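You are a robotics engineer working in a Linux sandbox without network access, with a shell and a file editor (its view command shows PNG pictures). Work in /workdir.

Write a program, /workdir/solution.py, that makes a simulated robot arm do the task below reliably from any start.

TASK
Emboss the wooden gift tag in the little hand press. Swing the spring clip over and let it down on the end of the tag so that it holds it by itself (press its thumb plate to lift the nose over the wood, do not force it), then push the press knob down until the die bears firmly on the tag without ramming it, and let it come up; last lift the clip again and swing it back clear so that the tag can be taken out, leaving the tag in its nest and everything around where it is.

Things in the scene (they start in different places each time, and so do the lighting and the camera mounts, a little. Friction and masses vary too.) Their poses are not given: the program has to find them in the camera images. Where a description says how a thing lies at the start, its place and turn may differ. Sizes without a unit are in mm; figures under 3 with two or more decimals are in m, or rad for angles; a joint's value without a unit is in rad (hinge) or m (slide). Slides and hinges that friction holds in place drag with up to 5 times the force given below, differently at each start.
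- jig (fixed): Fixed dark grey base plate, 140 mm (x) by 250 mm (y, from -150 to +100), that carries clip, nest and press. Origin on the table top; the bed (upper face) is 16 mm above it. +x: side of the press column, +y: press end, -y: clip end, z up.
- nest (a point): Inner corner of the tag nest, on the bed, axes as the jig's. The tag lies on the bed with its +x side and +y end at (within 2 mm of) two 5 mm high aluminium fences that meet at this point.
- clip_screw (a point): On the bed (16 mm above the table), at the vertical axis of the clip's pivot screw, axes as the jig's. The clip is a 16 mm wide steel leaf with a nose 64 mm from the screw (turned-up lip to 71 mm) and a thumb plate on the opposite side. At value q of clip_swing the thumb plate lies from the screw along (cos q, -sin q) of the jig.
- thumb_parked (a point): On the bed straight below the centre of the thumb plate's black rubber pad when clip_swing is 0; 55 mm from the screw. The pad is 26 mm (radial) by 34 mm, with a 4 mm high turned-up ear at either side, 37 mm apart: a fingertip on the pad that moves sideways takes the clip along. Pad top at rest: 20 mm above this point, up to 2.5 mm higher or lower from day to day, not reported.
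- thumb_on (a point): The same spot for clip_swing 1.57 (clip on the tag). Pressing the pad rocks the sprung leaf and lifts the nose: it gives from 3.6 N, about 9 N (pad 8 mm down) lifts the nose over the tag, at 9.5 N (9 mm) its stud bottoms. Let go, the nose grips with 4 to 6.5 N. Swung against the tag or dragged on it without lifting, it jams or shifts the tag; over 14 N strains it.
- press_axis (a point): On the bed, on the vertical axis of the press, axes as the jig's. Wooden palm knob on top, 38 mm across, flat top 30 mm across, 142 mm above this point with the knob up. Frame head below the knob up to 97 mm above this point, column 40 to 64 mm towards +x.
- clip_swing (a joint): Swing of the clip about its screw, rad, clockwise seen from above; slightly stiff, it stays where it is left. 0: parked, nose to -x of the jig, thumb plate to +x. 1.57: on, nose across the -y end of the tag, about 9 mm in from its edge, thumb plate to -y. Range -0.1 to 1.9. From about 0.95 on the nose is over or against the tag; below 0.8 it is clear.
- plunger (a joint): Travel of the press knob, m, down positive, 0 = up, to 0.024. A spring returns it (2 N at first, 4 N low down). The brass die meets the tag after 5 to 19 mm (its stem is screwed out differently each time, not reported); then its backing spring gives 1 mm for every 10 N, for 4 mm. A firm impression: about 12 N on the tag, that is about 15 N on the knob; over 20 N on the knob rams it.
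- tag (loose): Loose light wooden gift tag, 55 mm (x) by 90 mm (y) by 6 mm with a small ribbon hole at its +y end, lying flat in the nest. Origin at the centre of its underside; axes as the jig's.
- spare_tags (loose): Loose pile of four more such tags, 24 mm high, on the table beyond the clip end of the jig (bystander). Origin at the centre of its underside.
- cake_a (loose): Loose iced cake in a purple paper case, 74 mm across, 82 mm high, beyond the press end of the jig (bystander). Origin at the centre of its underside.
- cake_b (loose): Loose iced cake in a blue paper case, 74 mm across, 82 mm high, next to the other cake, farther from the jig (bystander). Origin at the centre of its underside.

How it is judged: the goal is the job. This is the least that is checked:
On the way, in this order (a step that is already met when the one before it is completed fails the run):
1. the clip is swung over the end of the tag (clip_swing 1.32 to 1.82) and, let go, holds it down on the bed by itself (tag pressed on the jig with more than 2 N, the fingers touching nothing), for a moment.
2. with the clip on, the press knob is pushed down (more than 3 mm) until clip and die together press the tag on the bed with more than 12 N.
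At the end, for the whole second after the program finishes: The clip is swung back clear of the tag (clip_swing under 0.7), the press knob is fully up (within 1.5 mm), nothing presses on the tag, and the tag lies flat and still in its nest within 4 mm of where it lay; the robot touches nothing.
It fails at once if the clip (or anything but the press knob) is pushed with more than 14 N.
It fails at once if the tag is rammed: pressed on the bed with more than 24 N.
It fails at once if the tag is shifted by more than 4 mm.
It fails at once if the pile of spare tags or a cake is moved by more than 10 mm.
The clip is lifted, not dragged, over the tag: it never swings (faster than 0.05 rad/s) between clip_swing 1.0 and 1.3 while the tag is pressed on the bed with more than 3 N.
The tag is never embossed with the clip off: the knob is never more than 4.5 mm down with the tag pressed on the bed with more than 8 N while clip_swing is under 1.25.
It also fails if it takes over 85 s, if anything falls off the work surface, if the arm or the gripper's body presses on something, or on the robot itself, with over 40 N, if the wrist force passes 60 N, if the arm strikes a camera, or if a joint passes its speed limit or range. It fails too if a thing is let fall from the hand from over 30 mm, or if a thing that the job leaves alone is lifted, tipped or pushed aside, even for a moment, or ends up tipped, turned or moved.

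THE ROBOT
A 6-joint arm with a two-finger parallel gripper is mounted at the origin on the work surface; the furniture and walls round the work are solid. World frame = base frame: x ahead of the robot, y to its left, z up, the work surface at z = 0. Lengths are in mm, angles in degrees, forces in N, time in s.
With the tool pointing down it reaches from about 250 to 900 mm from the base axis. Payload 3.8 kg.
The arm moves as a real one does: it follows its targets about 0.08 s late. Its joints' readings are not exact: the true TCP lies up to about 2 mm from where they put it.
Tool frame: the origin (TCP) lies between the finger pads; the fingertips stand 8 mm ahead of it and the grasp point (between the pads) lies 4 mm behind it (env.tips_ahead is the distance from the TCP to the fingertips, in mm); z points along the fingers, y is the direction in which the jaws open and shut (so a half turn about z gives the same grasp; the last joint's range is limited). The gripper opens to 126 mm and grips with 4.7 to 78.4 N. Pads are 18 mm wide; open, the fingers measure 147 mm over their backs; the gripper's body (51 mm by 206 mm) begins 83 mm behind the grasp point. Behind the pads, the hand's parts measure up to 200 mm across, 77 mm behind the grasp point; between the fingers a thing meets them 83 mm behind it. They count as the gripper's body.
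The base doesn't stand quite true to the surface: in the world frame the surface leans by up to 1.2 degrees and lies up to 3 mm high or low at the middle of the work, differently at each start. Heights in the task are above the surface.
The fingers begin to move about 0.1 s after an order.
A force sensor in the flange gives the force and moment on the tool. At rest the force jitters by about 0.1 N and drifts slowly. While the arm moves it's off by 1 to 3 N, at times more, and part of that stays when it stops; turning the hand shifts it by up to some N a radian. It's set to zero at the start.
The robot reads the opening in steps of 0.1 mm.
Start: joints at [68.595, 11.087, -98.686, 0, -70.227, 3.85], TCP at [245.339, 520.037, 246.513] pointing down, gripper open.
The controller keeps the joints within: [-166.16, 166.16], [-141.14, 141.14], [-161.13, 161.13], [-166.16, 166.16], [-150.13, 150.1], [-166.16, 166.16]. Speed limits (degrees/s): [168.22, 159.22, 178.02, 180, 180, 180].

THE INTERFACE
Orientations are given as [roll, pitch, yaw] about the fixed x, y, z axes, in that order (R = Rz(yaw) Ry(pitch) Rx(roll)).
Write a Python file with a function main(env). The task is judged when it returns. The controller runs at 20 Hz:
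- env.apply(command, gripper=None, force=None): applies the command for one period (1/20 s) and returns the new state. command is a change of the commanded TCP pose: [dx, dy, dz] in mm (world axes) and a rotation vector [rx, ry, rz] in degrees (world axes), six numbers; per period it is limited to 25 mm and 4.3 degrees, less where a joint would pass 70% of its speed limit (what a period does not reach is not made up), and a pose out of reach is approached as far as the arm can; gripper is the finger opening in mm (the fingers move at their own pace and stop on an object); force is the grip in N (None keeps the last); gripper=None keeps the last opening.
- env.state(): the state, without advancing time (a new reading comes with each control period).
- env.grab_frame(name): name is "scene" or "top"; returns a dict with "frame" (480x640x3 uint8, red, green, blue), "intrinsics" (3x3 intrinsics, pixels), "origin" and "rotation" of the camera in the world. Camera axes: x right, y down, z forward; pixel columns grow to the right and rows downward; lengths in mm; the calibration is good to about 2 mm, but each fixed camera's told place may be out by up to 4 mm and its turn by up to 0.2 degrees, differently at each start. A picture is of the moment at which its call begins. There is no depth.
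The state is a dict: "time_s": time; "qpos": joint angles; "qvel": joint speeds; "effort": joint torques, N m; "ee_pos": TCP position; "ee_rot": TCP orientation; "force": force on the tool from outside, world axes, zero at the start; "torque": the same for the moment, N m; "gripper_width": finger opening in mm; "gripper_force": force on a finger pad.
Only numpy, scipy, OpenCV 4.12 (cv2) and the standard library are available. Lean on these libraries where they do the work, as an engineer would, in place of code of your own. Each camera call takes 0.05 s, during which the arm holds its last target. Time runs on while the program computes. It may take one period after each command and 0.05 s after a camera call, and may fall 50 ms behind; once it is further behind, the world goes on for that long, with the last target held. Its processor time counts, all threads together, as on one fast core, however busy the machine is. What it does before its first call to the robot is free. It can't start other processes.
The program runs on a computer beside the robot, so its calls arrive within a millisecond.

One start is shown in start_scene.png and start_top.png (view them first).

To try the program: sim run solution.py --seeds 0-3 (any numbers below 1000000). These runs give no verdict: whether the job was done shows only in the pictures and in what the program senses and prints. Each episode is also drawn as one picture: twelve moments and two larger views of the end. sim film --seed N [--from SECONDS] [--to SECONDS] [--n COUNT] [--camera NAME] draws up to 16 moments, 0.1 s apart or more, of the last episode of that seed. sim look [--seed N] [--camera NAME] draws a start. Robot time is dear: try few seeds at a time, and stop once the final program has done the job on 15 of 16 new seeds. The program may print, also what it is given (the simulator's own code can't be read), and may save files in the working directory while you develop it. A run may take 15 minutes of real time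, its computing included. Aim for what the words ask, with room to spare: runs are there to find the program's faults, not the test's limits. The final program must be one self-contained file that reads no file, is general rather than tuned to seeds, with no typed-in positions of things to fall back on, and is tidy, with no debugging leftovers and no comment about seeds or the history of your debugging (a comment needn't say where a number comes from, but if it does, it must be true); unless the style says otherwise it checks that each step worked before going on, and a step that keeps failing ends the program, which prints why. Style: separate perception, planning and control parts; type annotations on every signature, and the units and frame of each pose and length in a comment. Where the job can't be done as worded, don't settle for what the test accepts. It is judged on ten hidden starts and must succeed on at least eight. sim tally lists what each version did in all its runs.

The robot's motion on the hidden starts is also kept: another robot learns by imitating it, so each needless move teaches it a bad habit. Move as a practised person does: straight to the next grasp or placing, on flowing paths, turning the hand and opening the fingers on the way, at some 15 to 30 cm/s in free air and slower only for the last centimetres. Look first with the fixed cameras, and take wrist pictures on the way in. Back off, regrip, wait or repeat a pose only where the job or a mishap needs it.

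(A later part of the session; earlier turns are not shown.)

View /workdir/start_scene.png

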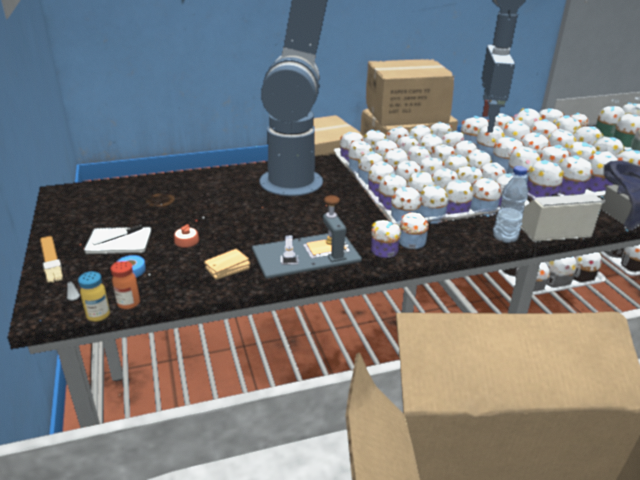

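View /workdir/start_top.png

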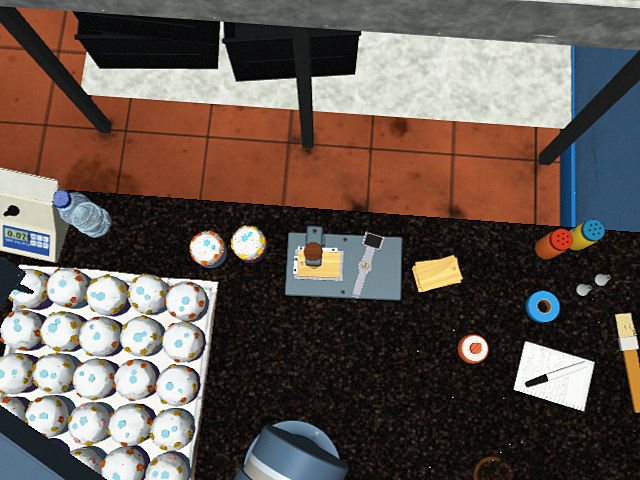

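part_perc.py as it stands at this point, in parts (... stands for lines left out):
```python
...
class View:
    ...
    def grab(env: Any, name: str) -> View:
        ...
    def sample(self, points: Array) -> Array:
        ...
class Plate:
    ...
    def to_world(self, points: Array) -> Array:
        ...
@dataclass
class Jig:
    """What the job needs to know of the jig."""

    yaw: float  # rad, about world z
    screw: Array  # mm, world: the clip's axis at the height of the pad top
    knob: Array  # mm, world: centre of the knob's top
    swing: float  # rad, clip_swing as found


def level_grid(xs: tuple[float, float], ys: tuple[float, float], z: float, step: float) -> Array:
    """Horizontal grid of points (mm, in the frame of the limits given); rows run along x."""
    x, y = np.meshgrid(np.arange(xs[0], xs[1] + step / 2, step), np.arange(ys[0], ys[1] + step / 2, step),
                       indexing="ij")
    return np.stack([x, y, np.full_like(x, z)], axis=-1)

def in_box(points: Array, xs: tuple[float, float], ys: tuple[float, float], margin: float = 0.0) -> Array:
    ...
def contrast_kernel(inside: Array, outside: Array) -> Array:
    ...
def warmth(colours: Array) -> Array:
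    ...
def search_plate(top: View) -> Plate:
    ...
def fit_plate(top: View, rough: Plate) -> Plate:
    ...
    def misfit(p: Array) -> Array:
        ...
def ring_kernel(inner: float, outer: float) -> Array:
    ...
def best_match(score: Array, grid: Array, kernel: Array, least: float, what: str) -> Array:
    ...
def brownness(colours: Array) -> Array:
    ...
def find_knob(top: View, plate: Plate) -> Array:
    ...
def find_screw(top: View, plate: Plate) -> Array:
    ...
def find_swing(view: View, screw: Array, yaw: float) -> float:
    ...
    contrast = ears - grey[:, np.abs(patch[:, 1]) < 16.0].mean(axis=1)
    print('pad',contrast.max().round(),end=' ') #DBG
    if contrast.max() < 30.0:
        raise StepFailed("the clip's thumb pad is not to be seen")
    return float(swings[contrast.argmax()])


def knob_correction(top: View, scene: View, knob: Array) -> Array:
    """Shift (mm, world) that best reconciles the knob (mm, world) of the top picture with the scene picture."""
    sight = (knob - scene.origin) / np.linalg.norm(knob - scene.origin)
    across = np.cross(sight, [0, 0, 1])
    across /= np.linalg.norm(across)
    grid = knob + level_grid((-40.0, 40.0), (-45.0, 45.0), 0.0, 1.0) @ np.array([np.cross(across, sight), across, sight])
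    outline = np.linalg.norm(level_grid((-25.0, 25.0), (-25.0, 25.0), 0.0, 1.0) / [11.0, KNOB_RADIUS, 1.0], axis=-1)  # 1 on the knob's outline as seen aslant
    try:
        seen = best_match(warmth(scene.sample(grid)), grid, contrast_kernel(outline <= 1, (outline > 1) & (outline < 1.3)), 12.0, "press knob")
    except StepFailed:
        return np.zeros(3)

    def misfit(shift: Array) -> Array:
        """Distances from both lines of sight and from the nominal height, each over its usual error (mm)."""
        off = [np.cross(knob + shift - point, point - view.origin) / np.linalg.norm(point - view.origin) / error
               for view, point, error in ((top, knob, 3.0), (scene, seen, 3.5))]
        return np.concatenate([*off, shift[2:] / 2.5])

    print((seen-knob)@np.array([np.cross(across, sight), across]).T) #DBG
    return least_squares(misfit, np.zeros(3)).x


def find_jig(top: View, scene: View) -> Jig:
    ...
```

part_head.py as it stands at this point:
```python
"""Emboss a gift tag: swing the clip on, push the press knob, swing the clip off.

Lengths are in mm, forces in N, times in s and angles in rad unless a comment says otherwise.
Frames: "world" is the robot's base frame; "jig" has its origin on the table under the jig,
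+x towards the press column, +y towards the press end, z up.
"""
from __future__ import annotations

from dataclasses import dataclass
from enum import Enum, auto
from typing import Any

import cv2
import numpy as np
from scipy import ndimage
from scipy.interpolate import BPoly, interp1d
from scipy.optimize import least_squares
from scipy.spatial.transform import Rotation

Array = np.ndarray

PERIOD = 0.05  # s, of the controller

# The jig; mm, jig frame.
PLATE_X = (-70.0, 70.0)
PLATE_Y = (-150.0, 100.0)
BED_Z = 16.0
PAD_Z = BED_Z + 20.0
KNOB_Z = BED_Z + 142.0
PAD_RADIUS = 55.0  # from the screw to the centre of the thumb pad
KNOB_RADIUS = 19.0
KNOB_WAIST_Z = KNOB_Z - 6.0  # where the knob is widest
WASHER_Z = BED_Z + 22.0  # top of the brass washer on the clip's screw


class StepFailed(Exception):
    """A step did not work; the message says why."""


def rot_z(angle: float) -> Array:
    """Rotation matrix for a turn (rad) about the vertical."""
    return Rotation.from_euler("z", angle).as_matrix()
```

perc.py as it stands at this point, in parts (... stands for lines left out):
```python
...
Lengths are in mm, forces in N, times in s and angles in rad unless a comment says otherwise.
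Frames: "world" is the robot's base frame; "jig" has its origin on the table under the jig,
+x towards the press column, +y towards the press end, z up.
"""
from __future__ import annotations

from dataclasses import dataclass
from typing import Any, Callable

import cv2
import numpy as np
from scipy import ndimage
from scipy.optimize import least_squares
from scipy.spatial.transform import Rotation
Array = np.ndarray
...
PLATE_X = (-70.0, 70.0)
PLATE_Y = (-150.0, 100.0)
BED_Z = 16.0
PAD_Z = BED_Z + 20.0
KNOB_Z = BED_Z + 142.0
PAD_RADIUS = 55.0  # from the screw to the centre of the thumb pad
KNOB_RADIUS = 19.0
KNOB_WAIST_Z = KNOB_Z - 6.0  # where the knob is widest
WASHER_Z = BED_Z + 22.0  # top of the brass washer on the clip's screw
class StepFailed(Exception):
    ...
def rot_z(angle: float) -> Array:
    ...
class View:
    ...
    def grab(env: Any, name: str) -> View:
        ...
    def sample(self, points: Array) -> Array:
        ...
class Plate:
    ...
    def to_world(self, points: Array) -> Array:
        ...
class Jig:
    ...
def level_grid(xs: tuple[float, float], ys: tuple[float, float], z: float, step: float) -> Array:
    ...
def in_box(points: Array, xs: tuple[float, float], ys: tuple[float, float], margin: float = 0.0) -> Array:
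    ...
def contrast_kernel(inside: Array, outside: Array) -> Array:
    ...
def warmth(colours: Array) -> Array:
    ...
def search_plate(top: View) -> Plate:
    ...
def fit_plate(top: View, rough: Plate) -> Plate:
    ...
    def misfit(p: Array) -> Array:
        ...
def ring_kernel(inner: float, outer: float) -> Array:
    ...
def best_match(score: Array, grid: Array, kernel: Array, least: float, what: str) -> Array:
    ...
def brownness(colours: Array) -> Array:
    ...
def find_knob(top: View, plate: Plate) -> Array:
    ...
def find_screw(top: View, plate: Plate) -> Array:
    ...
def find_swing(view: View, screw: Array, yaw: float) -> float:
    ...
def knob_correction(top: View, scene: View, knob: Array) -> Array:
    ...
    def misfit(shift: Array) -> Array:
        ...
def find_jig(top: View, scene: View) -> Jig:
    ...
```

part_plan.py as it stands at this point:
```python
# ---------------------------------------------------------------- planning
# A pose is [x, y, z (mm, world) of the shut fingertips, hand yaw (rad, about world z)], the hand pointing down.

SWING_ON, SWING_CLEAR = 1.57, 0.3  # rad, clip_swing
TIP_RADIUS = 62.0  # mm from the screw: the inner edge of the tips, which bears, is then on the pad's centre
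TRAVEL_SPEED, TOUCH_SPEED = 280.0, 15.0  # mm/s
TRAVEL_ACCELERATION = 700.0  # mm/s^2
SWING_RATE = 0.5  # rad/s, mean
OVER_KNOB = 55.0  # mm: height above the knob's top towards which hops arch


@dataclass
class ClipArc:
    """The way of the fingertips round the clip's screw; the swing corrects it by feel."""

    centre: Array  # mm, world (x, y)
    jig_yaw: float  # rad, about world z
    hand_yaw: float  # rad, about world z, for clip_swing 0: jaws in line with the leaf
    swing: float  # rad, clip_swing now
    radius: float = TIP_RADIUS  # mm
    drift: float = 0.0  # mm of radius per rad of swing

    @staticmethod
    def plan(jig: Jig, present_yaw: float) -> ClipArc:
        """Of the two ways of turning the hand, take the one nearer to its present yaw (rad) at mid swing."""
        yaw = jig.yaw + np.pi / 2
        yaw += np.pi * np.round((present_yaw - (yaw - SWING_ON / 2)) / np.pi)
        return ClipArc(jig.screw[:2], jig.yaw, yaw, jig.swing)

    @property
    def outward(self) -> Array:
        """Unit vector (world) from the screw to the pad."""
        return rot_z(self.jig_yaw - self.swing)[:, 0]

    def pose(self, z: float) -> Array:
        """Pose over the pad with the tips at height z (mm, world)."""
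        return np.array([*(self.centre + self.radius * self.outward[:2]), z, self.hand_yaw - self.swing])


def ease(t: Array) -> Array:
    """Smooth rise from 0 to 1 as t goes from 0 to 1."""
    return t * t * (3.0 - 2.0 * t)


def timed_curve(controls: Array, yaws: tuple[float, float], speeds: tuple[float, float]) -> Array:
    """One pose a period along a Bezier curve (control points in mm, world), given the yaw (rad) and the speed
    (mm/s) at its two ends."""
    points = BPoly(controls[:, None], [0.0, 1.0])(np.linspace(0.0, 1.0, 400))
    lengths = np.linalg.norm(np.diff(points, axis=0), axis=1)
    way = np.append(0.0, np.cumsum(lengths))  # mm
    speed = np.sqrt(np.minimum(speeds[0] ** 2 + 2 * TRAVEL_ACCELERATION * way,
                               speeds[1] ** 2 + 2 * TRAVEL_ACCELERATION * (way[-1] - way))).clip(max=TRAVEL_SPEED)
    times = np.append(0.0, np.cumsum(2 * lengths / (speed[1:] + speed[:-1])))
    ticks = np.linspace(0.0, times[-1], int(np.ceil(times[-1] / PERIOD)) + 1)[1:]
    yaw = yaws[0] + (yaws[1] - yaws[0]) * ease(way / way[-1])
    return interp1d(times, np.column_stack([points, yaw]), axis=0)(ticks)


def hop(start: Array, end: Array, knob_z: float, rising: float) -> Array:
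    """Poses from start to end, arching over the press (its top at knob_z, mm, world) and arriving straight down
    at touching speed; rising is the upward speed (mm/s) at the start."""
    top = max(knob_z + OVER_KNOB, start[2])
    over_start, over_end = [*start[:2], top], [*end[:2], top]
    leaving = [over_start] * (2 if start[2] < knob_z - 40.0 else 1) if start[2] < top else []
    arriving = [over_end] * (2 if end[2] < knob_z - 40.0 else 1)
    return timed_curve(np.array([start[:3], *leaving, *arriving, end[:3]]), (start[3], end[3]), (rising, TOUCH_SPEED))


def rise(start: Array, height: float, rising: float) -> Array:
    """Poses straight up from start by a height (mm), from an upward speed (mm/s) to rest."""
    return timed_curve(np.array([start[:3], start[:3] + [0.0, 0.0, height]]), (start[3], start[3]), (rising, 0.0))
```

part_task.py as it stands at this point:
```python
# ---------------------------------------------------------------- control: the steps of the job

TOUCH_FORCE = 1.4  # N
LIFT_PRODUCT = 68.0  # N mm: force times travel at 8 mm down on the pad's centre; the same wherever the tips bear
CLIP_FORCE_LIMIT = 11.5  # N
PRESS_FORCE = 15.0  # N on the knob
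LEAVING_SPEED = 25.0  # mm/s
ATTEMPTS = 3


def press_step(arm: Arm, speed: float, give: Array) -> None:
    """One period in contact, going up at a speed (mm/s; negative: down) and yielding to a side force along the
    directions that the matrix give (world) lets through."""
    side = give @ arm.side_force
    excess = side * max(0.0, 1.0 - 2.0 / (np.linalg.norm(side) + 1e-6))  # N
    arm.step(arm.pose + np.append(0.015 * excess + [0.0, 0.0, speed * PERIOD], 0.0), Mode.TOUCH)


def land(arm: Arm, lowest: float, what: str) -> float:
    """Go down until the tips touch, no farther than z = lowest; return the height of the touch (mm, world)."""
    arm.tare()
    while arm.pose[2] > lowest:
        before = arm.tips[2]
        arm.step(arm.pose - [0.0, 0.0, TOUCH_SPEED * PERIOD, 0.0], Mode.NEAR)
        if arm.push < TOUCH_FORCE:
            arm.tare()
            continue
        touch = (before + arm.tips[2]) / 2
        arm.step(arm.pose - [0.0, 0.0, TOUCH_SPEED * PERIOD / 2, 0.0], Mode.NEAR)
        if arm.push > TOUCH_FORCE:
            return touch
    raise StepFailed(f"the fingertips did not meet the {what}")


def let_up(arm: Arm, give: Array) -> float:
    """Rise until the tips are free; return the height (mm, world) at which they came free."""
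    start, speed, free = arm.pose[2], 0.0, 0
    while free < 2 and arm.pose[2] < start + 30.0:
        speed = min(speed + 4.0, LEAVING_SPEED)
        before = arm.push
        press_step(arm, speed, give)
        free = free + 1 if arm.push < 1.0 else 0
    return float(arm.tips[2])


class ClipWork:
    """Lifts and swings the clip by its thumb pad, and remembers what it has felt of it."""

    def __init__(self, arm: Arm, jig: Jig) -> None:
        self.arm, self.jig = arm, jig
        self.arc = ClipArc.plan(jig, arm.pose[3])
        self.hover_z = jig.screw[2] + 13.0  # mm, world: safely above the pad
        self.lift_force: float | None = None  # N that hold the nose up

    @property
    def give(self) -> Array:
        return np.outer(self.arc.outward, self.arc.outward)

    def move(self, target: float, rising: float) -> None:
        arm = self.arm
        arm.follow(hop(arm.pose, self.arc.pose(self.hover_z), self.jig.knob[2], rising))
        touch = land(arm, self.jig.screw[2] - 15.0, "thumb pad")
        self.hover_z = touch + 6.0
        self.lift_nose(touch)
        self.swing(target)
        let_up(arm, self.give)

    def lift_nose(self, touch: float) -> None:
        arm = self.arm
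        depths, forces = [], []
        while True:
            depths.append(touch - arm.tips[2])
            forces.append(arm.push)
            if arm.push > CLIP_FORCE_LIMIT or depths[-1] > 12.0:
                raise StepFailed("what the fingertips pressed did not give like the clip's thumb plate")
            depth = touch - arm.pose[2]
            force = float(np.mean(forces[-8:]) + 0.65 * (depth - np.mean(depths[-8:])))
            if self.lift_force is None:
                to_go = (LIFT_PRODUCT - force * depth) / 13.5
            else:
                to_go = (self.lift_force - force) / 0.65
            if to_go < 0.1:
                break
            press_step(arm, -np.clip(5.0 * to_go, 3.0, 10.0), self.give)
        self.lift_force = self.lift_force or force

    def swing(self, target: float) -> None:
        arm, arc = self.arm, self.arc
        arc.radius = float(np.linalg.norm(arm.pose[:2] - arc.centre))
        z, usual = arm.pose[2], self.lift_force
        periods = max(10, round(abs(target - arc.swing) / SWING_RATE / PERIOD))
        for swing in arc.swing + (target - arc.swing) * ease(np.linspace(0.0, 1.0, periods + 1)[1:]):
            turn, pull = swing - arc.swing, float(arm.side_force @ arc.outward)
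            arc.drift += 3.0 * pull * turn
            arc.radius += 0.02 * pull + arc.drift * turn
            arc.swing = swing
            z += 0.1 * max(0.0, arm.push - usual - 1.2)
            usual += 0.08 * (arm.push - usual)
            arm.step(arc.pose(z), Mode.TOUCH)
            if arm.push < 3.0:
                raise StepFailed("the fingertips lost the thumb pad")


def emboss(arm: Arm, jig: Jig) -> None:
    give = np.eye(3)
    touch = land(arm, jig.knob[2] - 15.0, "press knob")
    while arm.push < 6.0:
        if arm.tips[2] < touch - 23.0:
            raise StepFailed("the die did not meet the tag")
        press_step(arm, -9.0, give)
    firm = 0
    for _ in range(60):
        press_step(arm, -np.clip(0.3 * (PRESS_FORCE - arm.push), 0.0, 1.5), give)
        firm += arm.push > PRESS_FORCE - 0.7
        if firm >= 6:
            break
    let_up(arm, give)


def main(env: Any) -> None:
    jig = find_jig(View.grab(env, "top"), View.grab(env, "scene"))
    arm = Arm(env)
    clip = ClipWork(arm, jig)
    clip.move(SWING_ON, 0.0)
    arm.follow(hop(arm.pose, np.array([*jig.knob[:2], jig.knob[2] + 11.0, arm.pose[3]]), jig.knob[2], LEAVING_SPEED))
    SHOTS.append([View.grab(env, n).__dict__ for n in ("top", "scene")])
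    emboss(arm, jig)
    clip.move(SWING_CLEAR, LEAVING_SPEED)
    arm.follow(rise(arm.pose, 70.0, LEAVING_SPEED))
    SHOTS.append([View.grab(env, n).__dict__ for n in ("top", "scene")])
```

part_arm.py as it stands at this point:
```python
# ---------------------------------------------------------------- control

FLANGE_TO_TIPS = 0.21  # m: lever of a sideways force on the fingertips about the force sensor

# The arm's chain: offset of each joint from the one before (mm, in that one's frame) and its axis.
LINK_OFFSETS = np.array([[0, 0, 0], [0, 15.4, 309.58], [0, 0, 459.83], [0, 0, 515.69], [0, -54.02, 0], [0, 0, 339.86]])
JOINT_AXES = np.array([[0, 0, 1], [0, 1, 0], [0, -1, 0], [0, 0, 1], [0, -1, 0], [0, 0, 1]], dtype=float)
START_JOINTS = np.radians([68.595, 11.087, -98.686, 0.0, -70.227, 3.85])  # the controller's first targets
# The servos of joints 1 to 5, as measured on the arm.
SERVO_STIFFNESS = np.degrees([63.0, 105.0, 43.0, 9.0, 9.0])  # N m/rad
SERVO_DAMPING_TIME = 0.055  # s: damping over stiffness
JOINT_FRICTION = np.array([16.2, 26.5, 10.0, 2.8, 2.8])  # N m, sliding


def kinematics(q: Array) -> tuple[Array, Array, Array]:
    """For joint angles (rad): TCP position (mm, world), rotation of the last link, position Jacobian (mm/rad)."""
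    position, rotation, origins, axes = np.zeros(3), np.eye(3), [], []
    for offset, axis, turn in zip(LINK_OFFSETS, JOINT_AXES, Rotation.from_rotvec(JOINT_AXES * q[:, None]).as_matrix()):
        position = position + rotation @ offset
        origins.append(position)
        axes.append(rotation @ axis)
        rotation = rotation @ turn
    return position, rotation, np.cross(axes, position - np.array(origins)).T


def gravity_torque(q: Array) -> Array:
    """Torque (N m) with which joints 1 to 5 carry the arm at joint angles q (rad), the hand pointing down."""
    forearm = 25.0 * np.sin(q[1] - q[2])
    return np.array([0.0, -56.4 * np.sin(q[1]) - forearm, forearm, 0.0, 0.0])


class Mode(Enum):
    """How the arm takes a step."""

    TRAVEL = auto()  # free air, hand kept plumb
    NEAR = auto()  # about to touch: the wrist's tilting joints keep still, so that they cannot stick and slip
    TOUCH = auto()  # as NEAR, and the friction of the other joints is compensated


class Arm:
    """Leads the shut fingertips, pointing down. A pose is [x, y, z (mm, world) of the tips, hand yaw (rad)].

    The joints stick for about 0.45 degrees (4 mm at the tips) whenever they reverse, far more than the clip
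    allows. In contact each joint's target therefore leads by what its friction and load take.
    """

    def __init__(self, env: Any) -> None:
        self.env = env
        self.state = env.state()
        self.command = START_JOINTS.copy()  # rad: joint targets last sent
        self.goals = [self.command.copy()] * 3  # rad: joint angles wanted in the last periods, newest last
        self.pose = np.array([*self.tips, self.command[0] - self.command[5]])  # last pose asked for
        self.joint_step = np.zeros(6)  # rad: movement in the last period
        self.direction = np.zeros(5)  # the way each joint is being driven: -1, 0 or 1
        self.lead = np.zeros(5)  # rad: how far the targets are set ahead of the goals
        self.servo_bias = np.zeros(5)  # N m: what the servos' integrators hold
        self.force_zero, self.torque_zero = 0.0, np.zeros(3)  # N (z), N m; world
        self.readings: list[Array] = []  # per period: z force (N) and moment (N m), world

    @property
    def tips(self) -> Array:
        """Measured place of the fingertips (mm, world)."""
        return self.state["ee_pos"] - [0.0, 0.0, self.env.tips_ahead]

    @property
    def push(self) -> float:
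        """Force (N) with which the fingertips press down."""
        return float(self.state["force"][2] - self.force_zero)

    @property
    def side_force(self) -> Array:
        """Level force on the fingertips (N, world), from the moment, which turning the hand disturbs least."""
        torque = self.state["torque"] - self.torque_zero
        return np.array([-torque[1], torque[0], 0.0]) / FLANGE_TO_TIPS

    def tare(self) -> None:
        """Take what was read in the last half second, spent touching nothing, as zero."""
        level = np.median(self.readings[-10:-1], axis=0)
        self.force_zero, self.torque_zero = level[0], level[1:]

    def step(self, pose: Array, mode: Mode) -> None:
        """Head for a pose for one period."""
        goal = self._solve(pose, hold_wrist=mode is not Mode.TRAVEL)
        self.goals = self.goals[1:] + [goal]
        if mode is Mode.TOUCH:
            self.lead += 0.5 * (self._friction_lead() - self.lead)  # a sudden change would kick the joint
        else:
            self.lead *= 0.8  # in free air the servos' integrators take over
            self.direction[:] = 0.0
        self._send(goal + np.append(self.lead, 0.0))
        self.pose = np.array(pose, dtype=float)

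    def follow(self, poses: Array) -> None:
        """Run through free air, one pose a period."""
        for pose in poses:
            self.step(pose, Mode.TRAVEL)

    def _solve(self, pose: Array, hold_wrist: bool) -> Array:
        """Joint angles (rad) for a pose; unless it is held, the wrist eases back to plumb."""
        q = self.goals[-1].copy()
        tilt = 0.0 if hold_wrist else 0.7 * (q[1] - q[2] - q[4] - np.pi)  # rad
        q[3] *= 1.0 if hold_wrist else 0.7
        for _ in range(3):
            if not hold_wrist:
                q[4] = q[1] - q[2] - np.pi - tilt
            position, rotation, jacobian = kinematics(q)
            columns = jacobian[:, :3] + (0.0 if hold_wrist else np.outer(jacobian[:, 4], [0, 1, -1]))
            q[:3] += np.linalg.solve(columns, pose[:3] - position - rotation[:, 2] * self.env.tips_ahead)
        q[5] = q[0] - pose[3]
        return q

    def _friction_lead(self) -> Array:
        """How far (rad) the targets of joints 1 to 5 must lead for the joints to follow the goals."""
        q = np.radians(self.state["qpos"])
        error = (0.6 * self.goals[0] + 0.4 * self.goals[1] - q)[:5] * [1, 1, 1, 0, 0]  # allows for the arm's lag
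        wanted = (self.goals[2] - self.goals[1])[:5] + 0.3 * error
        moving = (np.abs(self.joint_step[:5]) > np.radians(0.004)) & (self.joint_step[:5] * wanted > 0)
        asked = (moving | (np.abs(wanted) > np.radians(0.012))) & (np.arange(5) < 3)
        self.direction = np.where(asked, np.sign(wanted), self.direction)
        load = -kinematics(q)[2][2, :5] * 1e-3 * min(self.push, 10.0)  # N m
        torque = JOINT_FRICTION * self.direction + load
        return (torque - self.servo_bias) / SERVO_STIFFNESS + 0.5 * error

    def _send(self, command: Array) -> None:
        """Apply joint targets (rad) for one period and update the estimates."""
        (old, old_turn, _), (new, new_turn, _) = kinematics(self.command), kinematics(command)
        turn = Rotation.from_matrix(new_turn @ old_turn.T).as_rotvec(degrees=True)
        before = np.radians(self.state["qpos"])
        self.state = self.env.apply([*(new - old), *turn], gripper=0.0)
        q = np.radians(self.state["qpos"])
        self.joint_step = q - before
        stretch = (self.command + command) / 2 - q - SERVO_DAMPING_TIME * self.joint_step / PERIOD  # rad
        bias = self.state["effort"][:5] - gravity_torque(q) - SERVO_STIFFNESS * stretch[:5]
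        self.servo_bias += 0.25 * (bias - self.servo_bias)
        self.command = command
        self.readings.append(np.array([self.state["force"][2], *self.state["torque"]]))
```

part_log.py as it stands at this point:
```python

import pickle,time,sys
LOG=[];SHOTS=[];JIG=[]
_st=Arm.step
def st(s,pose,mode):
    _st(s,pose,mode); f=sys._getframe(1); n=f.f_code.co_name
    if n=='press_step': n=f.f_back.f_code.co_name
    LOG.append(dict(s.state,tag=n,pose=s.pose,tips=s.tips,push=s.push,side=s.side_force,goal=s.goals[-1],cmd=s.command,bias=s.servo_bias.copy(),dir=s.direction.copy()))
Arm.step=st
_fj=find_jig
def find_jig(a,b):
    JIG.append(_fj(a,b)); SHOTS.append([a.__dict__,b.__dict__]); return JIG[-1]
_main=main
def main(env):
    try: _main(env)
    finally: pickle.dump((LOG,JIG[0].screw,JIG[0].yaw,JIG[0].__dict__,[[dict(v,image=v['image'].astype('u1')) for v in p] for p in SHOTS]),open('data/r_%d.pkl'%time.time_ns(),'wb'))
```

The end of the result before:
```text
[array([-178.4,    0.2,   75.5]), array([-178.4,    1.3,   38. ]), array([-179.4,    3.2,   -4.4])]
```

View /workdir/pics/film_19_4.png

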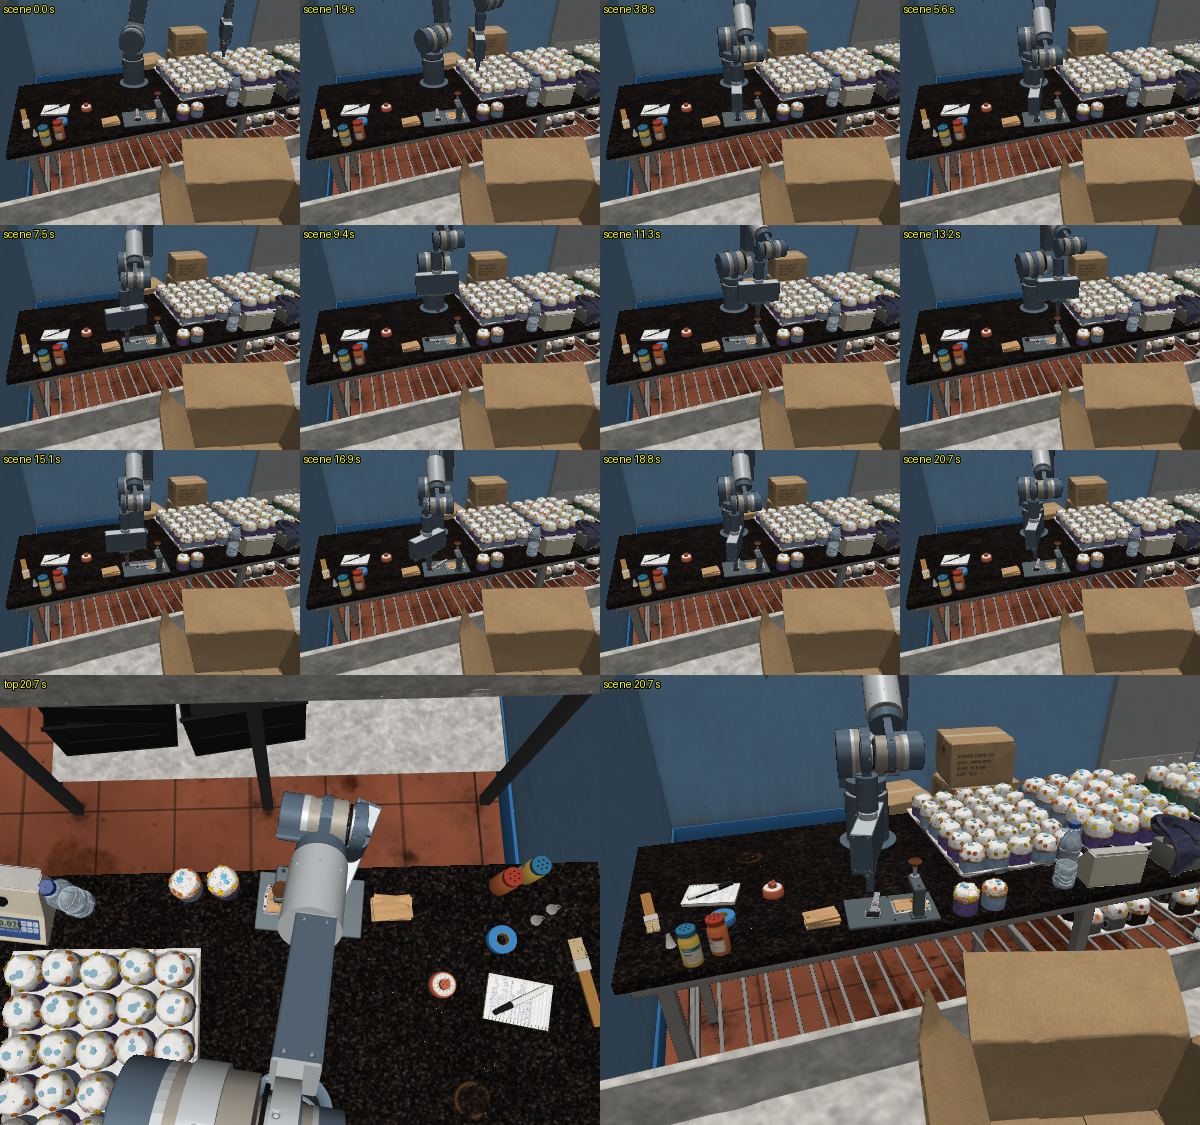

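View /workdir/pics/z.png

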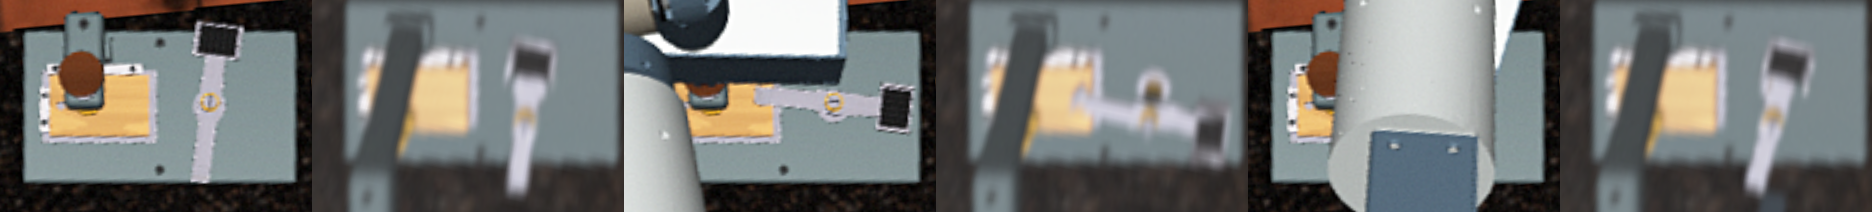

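```bash
cd /workdir; python3 - <<'E'
s=open('part_perc.py').read()
s='\n'.join(l for l in s.split('\n') if '#DBG' not in l)
a=s.index("def knob_correction")
s=s[:a]+'''def sight_knob(scene: View, near: Array) -> Array | None:
    """A point (mm, world) on the scene camera's line of sight to the knob, which lies near a given point."""
    sight = (near - scene.origin) / np.linalg.norm(near - scene.origin)
    across = np.cross(sight, [0, 0, 1]) / np.linalg.norm(sight[:2])
    grid = near + level_grid((-45.0, 45.0), (-45.0, 45.0), 0.0, 1.0) @ [np.cross(across, sight), across, sight]
    outline = np.linalg.norm(level_grid((-25.0, 25.0), (-25.0, 25.0), 0.0, 1.0) / [11.0, KNOB_RADIUS, 1.0], axis=-1)
    kernel = contrast_kernel(outline <= 1.0, (outline > 1.0) & (outline < 1.3))  # the knob seen aslant
    try:
        return best_match(warmth(scene.sample(grid)), grid, kernel, 15.0, "press knob")
    except StepFailed:
        return None


def reconcile(top: View, from_top: Array, scene: View, from_scene: Array) -> Array:
    """Shift (mm, world) of a point seen from the top that best fits both cameras' lines of sight and its height."""

    def misfit(shift: Array) -> Array:
        """Distances from the two lines and from the nominal height, each over its usual error (mm)."""
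        off = [np.cross(from_top + shift - point, point - view.origin) / np.linalg.norm(point - view.origin) / error
               for view, point, error in ((top, from_top, 3.0), (scene, from_scene, 3.5))]
        return np.concatenate([*off, shift[2:] / 2.5])

    return least_squares(misfit, np.zeros(3)).x


def find_jig(top: View, scene: View) -> Jig:
    """Locate screw, thumb pad and knob in the top picture and correct their place with the scene picture."""
    plate = fit_plate(top, search_plate(top))
    screw, knob = find_screw(top, plate), find_knob(top, plate)
    sighted = sight_knob(scene, knob)
    shift = np.zeros(3) if sighted is None else reconcile(top, knob, scene, sighted)
    return Jig(plate.yaw, np.array([*screw[:2], PAD_Z]) + shift, np.array([*knob[:2], KNOB_Z]) + shift,
               find_swing(top, screw, plate.yaw), sighted)


def sight_swing(scene: View, jig: Jig) -> float | None:
    """clip_swing (rad) from the line of the bright leaf in the scene picture, which the arm does not hide."""
    leaf = level_grid((-52.0, 36.0), (-16.0, 16.0), 0.0, 4.0)  # mm, from the screw, +x towards the pad
    leaf = leaf[np.abs(leaf[:, 0, 0]) > 14.0]
    leaf[..., 2] = LEAF_Z - PAD_Z + LEAF_SLOPE * leaf[..., 0]
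    on_leaf, beside = np.abs(leaf[0, :, 1]) < 6.0, np.abs(leaf[0, :, 1]) > 14.0
    swings = np.arange(-0.2, 2.0, 0.02)
    turned = leaf.reshape(-1, 3) @ Rotation.from_euler("z", (swings - jig.yaw)[:, None]).as_matrix()
    best, best_contrast = None, 25.0
    for doubt in level_grid((-18.0, 18.0), (-6.0, 6.0), 0.0, 3.0).reshape(-1, 3):  # mm, world: calibration error
        blue = scene.sample(turned + jig.screw + doubt)[..., 2].reshape(len(swings), *leaf.shape[:2])
        contrast = (blue[..., on_leaf].mean(axis=2) - blue[..., beside].mean(axis=2)).mean(axis=1)
        if contrast.max() > best_contrast:
            best, best_contrast = float(swings[contrast.argmax()]), contrast.max()
    print('contrast',best_contrast) #DBG
    return best


'''
s=s.replace("    swing: float  # rad, clip_swing as found\n","    swing: float  # rad, clip_swing as found\n    knob_sighted: Array | None  # mm, world: where the scene camera saw the knob, if it did\n")
open('part_perc.py','w').write(s)
s=open('part_head.py').read()
s=s.replace("WASHER_Z =","LEAF_Z, LEAF_SLOPE = BED_Z + 14.0, 0.1  # the leaf's height at the screw, and its rise per mm towards the pad\nWASHER_Z =")
s=s.replace("from typing import Any","from typing import Any, Callable")
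open('part_head.py','w').write(s)

s=open('part_plan.py').read()
s=s.replace("TIP_RADIUS = 62.0  # mm from the screw: the inner edge of the tips, which bears, is then on the pad's centre","TIP_RADIUS = 63.0  # mm from the screw: the inner edge of the tips, which bears, is then near the pad's centre")
s=s.replace("    drift: float = 0.0  # mm of radius per rad of swing\n","    drift: float = 0.0  # mm of radius per rad of swing\n    skew: float = 0.0  # rad of swing by which the tips landed beside the planned spot\n")
s=s.replace("rot_z(self.jig_yaw - self.swing)[:, 0]","rot_z(self.jig_yaw - self.swing - self.skew)[:, 0]").replace('from the screw to the pad."""','from the screw to the tips."""')
s=s.replace('''self.hand_yaw - self.swing])
''','''self.hand_yaw - self.swing])

    def start_from(self, pose: Array) -> None:
        """Lay the arc through the pose at which the tips rest on the pad."""
        x, y, _ = np.append(pose[:2] - self.centre, 0.0) @ rot_z(self.jig_yaw - self.swing)
        self.radius, self.skew = float(np.hypot(x, y)), -float(np.arctan2(y, x))
''')
open('part_plan.py','w').write(s)

s=open('part_arm.py').read()
s=s.replace("# ---------------------------------------------------------------- control\n","# ---------------------------------------------------------------- control: the arm\n")
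s=s.replace("FLANGE_TO_TIPS =","TRAVEL_LEAN = np.radians(-3.0)  # rad: descending with the wrist held takes this lean of the hand out again\nFLANGE_TO_TIPS =")
s=s.replace("# free air, hand kept plumb","# free air").replace("about to touch: the","just before or after a touch: the").replace(", so that they cannot stick and slip"," and so cannot stick and slip")
a=s.index("    def follow"); b=s.index("        for _ in range(3):")
s=s[:a]+'''    def follow(self, poses: Array) -> None:
        """Run through free air, one pose a period."""
        start = self.pose
        for pose in poses:
            leaving = np.linalg.norm(pose[:3] - start[:3]) < 12.0
            arriving = np.linalg.norm(pose[:3] - poses[-1, :3]) < 20.0
            self.step(pose, Mode.NEAR if leaving or arriving else Mode.TRAVEL)

    def anchor(self) -> None:
        """Accept the present tracking error, so that it is not made up against what the tips touch."""
        error = np.append(self._tracking_error(), 0.0)
        self.pose[:3] -= kinematics(self.goals[-1])[2] @ error
        self.goals = [goal - error for goal in self.goals]
        self.lead += error[:5]

    def _tracking_error(self) -> Array:
        """How far (rad) joints 1 to 5 fall short of their goals, allowing for the arm's lag."""
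        return (0.6 * self.sent_goals[0] + 0.4 * self.sent_goals[1] - np.radians(self.state["qpos"]))[:5]

    def _solve(self, pose: Array, hold_wrist: bool) -> Array:
        """Joint angles (rad) for a pose; unless it is held, the wrist eases to the lean for travel."""
        q = self.goals[-1].copy()
        lean = 0.85 * (q[1] - q[2] - q[4] - np.pi) + 0.15 * TRAVEL_LEAN  # rad
'''.replace("sent_goals","goals")+s[b:]
s=s.replace("np.pi - tilt","np.pi - lean")
s=s.replace('''        q = np.radians(self.state["qpos"])
        error = (0.6 * self.goals[0] + 0.4 * self.goals[1] - q)[:5] * [1, 1, 1, 0, 0]  # allows for the arm's lag
        wanted = (self.goals[2] - self.goals[1])[:5] + 0.3 * error
''','''        driven = np.arange(5) < 3
        error = self._tracking_error() * driven
        wanted = (goal - self.goals[-1])[:5] + 0.3 * error
''').replace("& (np.arange(5) < 3)","& driven").replace("load = -kinematics(q)","load = -kinematics(goal)")
s=s.replace('''def _friction_lead(self) -> Array:
        """How far (rad) the targets of joints 1 to 5 must lead for the joints to follow the goals."""''','''def _friction_lead(self, goal: Array) -> Array:
        """How far (rad) the targets of joints 1 to 5 must lead for the joints to follow to the next goal (rad)."""''')
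s=s.replace("        self.goals = self.goals[1:] + [goal]\n        if mode","        if mode").replace("self._friction_lead()","self._friction_lead(goal)")
s=s.replace("        self.pose = np.array(pose, dtype=float)\n","        self.goals = self.goals[1:] + [goal]\n        self.rising = max(0.0, (pose[2] - self.pose[2]) / PERIOD)\n        self.pose = np.array(pose, dtype=float)\n")
s=s.replace("        self.joint_step = np.zeros(6)","        self.rising = 0.0  # mm/s: upward speed last asked for\n        self.joint_step = np.zeros(6)")
s=s.replace("self.lead *= 0.8 ","self.lead *= 0.85 ")
s=s.replace("0.6 * self.goals[0] + 0.4 * self.goals[1]","0.6 * self.goals[1] + 0.4 * self.goals[2]") if 0 else s
open('part_arm.py','w').write(s)
E
grep -n "goals\[" part_arm.py
cat > part_task.py <<'E'
# ---------------------------------------------------------------- control: the steps of the job

TOUCH_FORCE = 1.4  # N
PAD_STIFFNESS = 0.65  # N/mm
LIFT_PRODUCT = 68.0  # N mm: force times travel with the pad's centre 8 mm down; alike wherever on it the tips bear
CLIP_FORCE_LIMIT = 12.0  # N
PRESS_FORCE = 15.0  # N on the knob
LEAVING_SPEED = 25.0  # mm/s
ATTEMPTS = 3


def press_step(arm: Arm, speed: float, give: Array) -> None:
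    """One period in contact at an upward speed (mm/s), yielding to side forces of over 2 N along the directions
    that the projection matrix give (world) lets through."""
    side = give @ arm.side_force
    excess = side * max(0.0, 1.0 - 2.0 / (np.linalg.norm(side) + 1e-6))  # N
    arm.step(arm.pose + np.append(0.015 * excess + [0.0, 0.0, speed * PERIOD], 0.0), Mode.TOUCH)


def land(arm: Arm, lowest: float, what: str) -> float:
    """Go down until the tips touch, no farther than z = lowest; return the height of the touch (both mm, world)."""
    down = np.array([0.0, 0.0, -TOUCH_SPEED * PERIOD, 0.0])
    while arm.pose[2] > lowest:
        arm.tare()
        before = arm.tips[2]
        arm.step(arm.pose + down, Mode.NEAR)
        if arm.push > TOUCH_FORCE:
            touch = (before + arm.tips[2]) / 2
            arm.step(arm.pose + down / 2, Mode.NEAR)
            if arm.push > TOUCH_FORCE:
                arm.anchor()
                return touch
    raise StepFailed(f"the fingertips did not meet the {what}")


def let_up(arm: Arm, free_z: float, give: Array) -> None:
    """Let a sprung part come up under the tips until they pass z = free_z (mm, world)."""
    while arm.pose[2] < free_z:
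        press_step(arm, min(arm.rising + 4.0, LEAVING_SPEED), give)


class Job:
    """The three steps, with what has been learnt of the clip by feel."""

    def __init__(self, env: Any, jig: Jig) -> None:
        self.env, self.jig, self.arm = env, jig, Arm(env)
        self.arc = ClipArc.plan(jig, self.arm.pose[3])
        self.over_pad = jig.screw[2] + 13.0  # mm, world: height from which the tips feel for the pad
        self.lift_force: float | None = None  # N that were found to hold the nose up

    def clip_on(self) -> None:
        """Set the clip down on the tag; ends over the knob."""
        self._go_over_pad()
        self._move_clip(SWING_ON)
        self._go_over_knob()
        self._check_swing(1.35, 1.8)

    def emboss(self) -> None:
        """Push the knob down firmly and let it come up; ends over the pad."""
        self._go_over_knob()
        touch = land(self.arm, self.jig.knob[2] - 15.0, "press knob")
        try:
            self._bear_on_tag(touch)
        finally:
            let_up(self.arm, touch + 1.0, np.eye(3))
        self._go_over_pad()
        self._check_knob_up()

    def clip_off(self) -> None:
        """Swing the clip clear of the tag; ends with the hand lifted away."""
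        self._go_over_pad()
        self._move_clip(SWING_CLEAR)
        self._lift_away()
        self._check_swing(-0.2, 0.6)

    def recover(self) -> None:
        """After a mishap, get clear and see where the clip is."""
        if self.arm.pose[2] < self.over_pad + 30.0:
            self._lift_away()
        seen = sight_swing(View.grab(self.env, "scene"), self.jig)
        if seen is not None and abs(seen - self.arc.swing) > 0.1:
            self.arc.swing = seen
        self.arc.drift = 0.0

    def _go_to(self, pose: Array) -> None:
        """Hop to a pose unless the hand is there."""
        if np.linalg.norm(pose[:3] - self.arm.pose[:3]) > 1.0:
            self.arm.follow(hop(self.arm.pose, pose, self.jig.knob[2], self.arm.rising))

    def _go_over_pad(self) -> None:
        self._go_to(self.arc.pose(self.over_pad))

    def _go_over_knob(self) -> None:
        self._go_to(np.append(self.jig.knob + [0.0, 0.0, 11.0], self.arm.pose[3]))

    def _lift_away(self) -> None:
        self.arm.follow(rise(self.arm.pose, 70.0, self.arm.rising))

    def _move_clip(self, target: float) -> None:
        """From over the pad: press it, swing the clip to a target (rad) and let it down."""
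        touch = land(self.arm, self.jig.screw[2] - 18.0, "thumb pad")
        try:
            self._lift_nose(touch)
            self.over_pad = touch + 7.0
            self._swing(target)
        finally:
            let_up(self.arm, max(touch, self.arm.pose[2] + 8.0) + 1.5, self._radial_give())

    def _radial_give(self) -> Array:
        """Projection (world) on the line of the leaf, along which the clip cannot yield."""
        return np.outer(self.arc.outward, self.arc.outward)

    def _lift_nose(self, touch: float) -> None:
        """Press the pad, met at z = touch (mm, world), until the nose is up but the stud is still off the bed."""
        arm = self.arm
        depths, forces = [], []  # mm, N
        while True:
            depths.append(touch - arm.tips[2])
            forces.append(arm.push)
            if arm.push > CLIP_FORCE_LIMIT or depths[-1] > 12.0:
                raise StepFailed("what the fingertips pressed did not give like the clip's thumb plate")
            depth = touch - arm.pose[2]  # mm, once the arm has caught up
            force = float(np.mean(forces[-8:]) + PAD_STIFFNESS * (depth - np.mean(depths[-8:])))  # N, likewise
            if self.lift_force is None:
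                to_go = (LIFT_PRODUCT - force * depth) / (force + PAD_STIFFNESS * depth)  # mm
            else:
                to_go = (self.lift_force - force) / PAD_STIFFNESS
            if to_go < 0.1:
                self.lift_force = self.lift_force or force
                return
            press_step(arm, -np.clip(5.0 * to_go, 3.0, 10.0), self._radial_give())

    def _swing(self, target: float) -> None:
        """Carry the pressed pad round to a target (rad), the hand turning with it.

        Turning the hand shifts the force reading, so the height is kept by position; only a sudden rise in
        force, the stud meeting a sloping bed, lifts the tips. The radius follows the radial force.
        """
        arm, arc = self.arm, self.arc
        arc.start_from(arm.pose)
        z, usual = arm.pose[2], self.lift_force  # mm, world; N
        periods = max(15, round(abs(target - arc.swing) / SWING_RATE / PERIOD))
        for swing in arc.swing + (target - arc.swing) * ease(np.linspace(0.0, 1.0, periods + 1)[1:]):
            turn, pull = swing - arc.swing, float(arm.side_force @ arc.outward)  # rad, N
            arc.drift += 3.0 * pull * turn
            arc.radius += 0.02 * pull + arc.drift * turn
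            arc.swing = swing
            z += 0.2 * max(0.0, arm.push - usual - 1.3)
            usual += np.clip(0.15 * (arm.push - usual), -0.1, 0.1)
            arm.step(arc.pose(z), Mode.TOUCH)
            if arm.push < 3.0:
                raise StepFailed("the fingertips lost the thumb pad")
            if np.hypot(arm.push, np.linalg.norm(arm.side_force)) > 15.0:
                raise StepFailed("the clip jams")
        arc.skew = 0.0

    def _bear_on_tag(self, touch: float) -> None:
        """Push the knob, met at z = touch (mm, world), until the die has borne firmly on the tag for a moment."""
        arm = self.arm
        while arm.push < 6.0:
            if arm.tips[2] < touch - 23.0:
                raise StepFailed("the die did not meet the tag")
            press_step(arm, -9.0, np.eye(3))
        if arm.tips[2] > touch - 3.0:
            raise StepFailed("the press knob does not go down")
        firm = 0  # periods
        for _ in range(60):
            press_step(arm, -np.clip(0.3 * (PRESS_FORCE - arm.push), 0.0, 1.5), np.eye(3))
            firm += arm.push > PRESS_FORCE - 0.7
            if firm >= 6:
                return
        raise StepFailed("the force on the press knob did not build up")

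    def _check_swing(self, least: float, most: float) -> None:
        """Make sure by eye that clip_swing lies in a range (rad)."""
        seen = sight_swing(View.grab(self.env, "scene"), self.jig)
        if seen is None:
            print("The clip cannot be made out in the picture; going by what the fingertips felt.")
        elif not least <= seen <= most:
            raise StepFailed(f"the clip stands at {seen:.2f} rad, not between {least} and {most}")

    def _check_knob_up(self) -> None:
        """Make sure by eye that the knob is back at its first height."""
        first = self.jig.knob_sighted
        seen = None if first is None else sight_knob(View.grab(self.env, "scene"), first)
        if seen is None:
            print("The knob cannot be made out in the picture; trusting its spring.")
        elif seen[2] < first[2] - 3.0:
            raise StepFailed("the press knob has not come up")


def attempt(step: Callable[[], None], recover: Callable[[], None]) -> None:
    """Run a step, again after a mishap; give up if it keeps failing."""
    for _ in range(ATTEMPTS):
        try:
            step()
            return
        except StepFailed as mishap:
            print(f"{step.__name__}: {mishap}")
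            recover()
    raise StepFailed(f"{step.__name__} failed {ATTEMPTS} times")


def main(env: Any) -> None:
    """Look once, then clip, emboss and unclip."""
    try:
        job = Job(env, find_jig(View.grab(env, "top"), View.grab(env, "scene")))
        for step in (job.clip_on, job.emboss, job.clip_off):
            attempt(step, job.recover)
        print("The tag is embossed and the clip is clear.")
    except StepFailed as reason:
        print(f"Stopped: {reason}.")
E
cat > part_log.py <<'E'

import pickle,time,sys
LOG=[];SHOTS=[];JIG=[]
_st=Arm.step
def st(s,pose,mode):
    _st(s,pose,mode); f=sys._getframe(1); n=f.f_code.co_name
    if n=='press_step': n=f.f_back.f_code.co_name
    LOG.append(dict(s.state,tag=n,pose=s.pose.copy(),tips=s.tips,push=s.push,side=s.side_force,goal=s.goals[-1],cmd=s.command,bias=s.servo_bias.copy(),dir=s.direction.copy()))
Arm.step=st
_fj=find_jig
def find_jig(a,b):
    JIG.append(_fj(a,b)); SHOTS.append([a.__dict__,b.__dict__]); return JIG[-1]
_cs=Job._check_swing
def cs(s,a,b):
    SHOTS.append([View.grab(s.env,n).__dict__ for n in ('top','scene')]); _cs(s,a,b)
Job._check_swing=cs
_ss=sight_swing
def sight_swing(a,b):
    r=_ss(a,b); print('swing seen',r); return r
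_sk=sight_knob
def sight_knob(a,b):
    r=_sk(a,b); print('knob',None if r is None else (r-b).round(1)); return r
_main=main
def main(env):
    try: _main(env)
    finally: pickle.dump((LOG,JIG[0].screw,JIG[0].yaw,JIG[0].__dict__,[[dict(v,image=v['image'].astype('u1')) for v in p] for p in SHOTS]),open('data/r_%d.pkl'%time.time_ns(),'wb'))
E
cat > mk.sh <<'E'
cat part_head.py part_perc.py > perc.py
cat part_head.py part_perc.py part_plan.py part_arm.py part_task.py part_log.py > dev.py
cat part_head.py part_perc.py part_plan.py part_arm.py part_task.py | grep -v '#DBG' > solution.py
E
sh mk.sh; sed -n '/^class Arm/,$p' part_arm.py
```

```text
92:        self.goals = self.goals[1:] + [goal]
107:        self.pose[:3] -= kinematics(self.goals[-1])[2] @ error
113:        return (0.6 * self.goals[0] + 0.4 * self.goals[1] - np.radians(self.state["qpos"]))[:5]
117:        q = self.goals[-1].copy()
132:        wanted = (goal - self.goals[-1])[:5] + 0.3 * error
class Arm:
    """Leads the shut fingertips, pointing down. A pose is [x, y, z (mm, world) of the tips, hand yaw (rad)].

    The joints stick for about 0.45 degrees (4 mm at the tips) whenever they reverse, far more than the clip
    allows. In contact each joint's target therefore leads by what its friction and load take.
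    """

    def __init__(self, env: Any) -> None:
        self.env = env
        self.state = env.state()
        self.command = START_JOINTS.copy()  # rad: joint targets last sent
        self.goals = [self.command.copy()] * 3  # rad: joint angles wanted in the last periods, newest last
        self.pose = np.array([*self.tips, self.command[0] - self.command[5]])  # last pose asked for
        self.rising = 0.0  # mm/s: upward speed last asked for
        self.joint_step = np.zeros(6)  # rad: movement in the last period
        self.direction = np.zeros(5)  # the way each joint is being driven: -1, 0 or 1
        self.lead = np.zeros(5)  # rad: how far the targets are set ahead of the goals
        self.servo_bias = np.zeros(5)  # N m: what the servos' integrators hold
        self.force_zero, self.torque_zero = 0.0, np.zeros(3)  # N (z), N m; world
        self.readings: list[Array] = []  # per period: z force (N) and moment (N m), world

    @property
    def tips(self) -> Array:
        """Measured place of the fingertips (mm, world)."""
        return self.state["ee_pos"] - [0.0, 0.0, self.env.tips_ahead]

    @property
    def push(self) -> float:
        """Force (N) with which the fingertips press down."""
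        return float(self.state["force"][2] - self.force_zero)

    @property
    def side_force(self) -> Array:
        """Level force on the fingertips (N, world), from the moment, which turning the hand disturbs least."""
        torque = self.state["torque"] - self.torque_zero
        return np.array([-torque[1], torque[0], 0.0]) / FLANGE_TO_TIPS

    def tare(self) -> None:
        """Take what was read in the last half second, spent touching nothing, as zero."""
        level = np.median(self.readings[-10:-1], axis=0)
        self.force_zero, self.torque_zero = level[0], level[1:]

    def step(self, pose: Array, mode: Mode) -> None:
        """Head for a pose for one period."""
        goal = self._solve(pose, hold_wrist=mode is not Mode.TRAVEL)
        if mode is Mode.TOUCH:
            self.lead += 0.5 * (self._friction_lead(goal) - self.lead)  # a sudden change would kick the joint
        else:
            self.lead *= 0.85  # in free air the servos' integrators take over
            self.direction[:] = 0.0
        self._send(goal + np.append(self.lead, 0.0))
        self.goals = self.goals[1:] + [goal]
        self.rising = max(0.0, (pose[2] - self.pose[2]) / PERIOD)
        self.pose = np.array(pose, dtype=float)

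    def follow(self, poses: Array) -> None:
        """Run through free air, one pose a period."""
        start = self.pose
        for pose in poses:
            leaving = np.linalg.norm(pose[:3] - start[:3]) < 12.0
            arriving = np.linalg.norm(pose[:3] - poses[-1, :3]) < 20.0
            self.step(pose, Mode.NEAR if leaving or arriving else Mode.TRAVEL)

    def anchor(self) -> None:
        """Accept the present tracking error, so that it is not made up against what the tips touch."""
        error = np.append(self._tracking_error(), 0.0)
        self.pose[:3] -= kinematics(self.goals[-1])[2] @ error
        self.goals = [goal - error for goal in self.goals]
        self.lead += error[:5]

    def _tracking_error(self) -> Array:
        """How far (rad) joints 1 to 5 fall short of their goals, allowing for the arm's lag."""
        return (0.6 * self.goals[0] + 0.4 * self.goals[1] - np.radians(self.state["qpos"]))[:5]

    def _solve(self, pose: Array, hold_wrist: bool) -> Array:
        """Joint angles (rad) for a pose; unless it is held, the wrist eases to the lean for travel."""
        q = self.goals[-1].copy()
        lean = 0.85 * (q[1] - q[2] - q[4] - np.pi) + 0.15 * TRAVEL_LEAN  # rad
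        for _ in range(3):
            if not hold_wrist:
                q[4] = q[1] - q[2] - np.pi - lean
            position, rotation, jacobian = kinematics(q)
            columns = jacobian[:, :3] + (0.0 if hold_wrist else np.outer(jacobian[:, 4], [0, 1, -1]))
            q[:3] += np.linalg.solve(columns, pose[:3] - position - rotation[:, 2] * self.env.tips_ahead)
        q[5] = q[0] - pose[3]
        return q

    def _friction_lead(self, goal: Array) -> Array:
        """How far (rad) the targets of joints 1 to 5 must lead for the joints to follow to the next goal (rad)."""
        driven = np.arange(5) < 3
        error = self._tracking_error() * driven
        wanted = (goal - self.goals[-1])[:5] + 0.3 * error
        moving = (np.abs(self.joint_step[:5]) > np.radians(0.004)) & (self.joint_step[:5] * wanted > 0)
        asked = (moving | (np.abs(wanted) > np.radians(0.012))) & driven
        self.direction = np.where(asked, np.sign(wanted), self.direction)
        load = -kinematics(goal)[2][2, :5] * 1e-3 * min(self.push, 10.0)  # N m
        torque = JOINT_FRICTION * self.direction + load
        return (torque - self.servo_bias) / SERVO_STIFFNESS + 0.5 * error

    def _send(self, command: Array) -> None:
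        """Apply joint targets (rad) for one period and update the estimates."""
        (old, old_turn, _), (new, new_turn, _) = kinematics(self.command), kinematics(command)
        turn = Rotation.from_matrix(new_turn @ old_turn.T).as_rotvec(degrees=True)
        before = np.radians(self.state["qpos"])
        self.state = self.env.apply([*(new - old), *turn], gripper=0.0)
        q = np.radians(self.state["qpos"])
        self.joint_step = q - before
        stretch = (self.command + command) / 2 - q - SERVO_DAMPING_TIME * self.joint_step / PERIOD  # rad
        bias = self.state["effort"][:5] - gravity_torque(q) - SERVO_STIFFNESS * stretch[:5]
        self.servo_bias += 0.25 * (bias - self.servo_bias)
        self.command = command
        self.readings.append(np.array([self.state["force"][2], *self.state["torque"]]))
```

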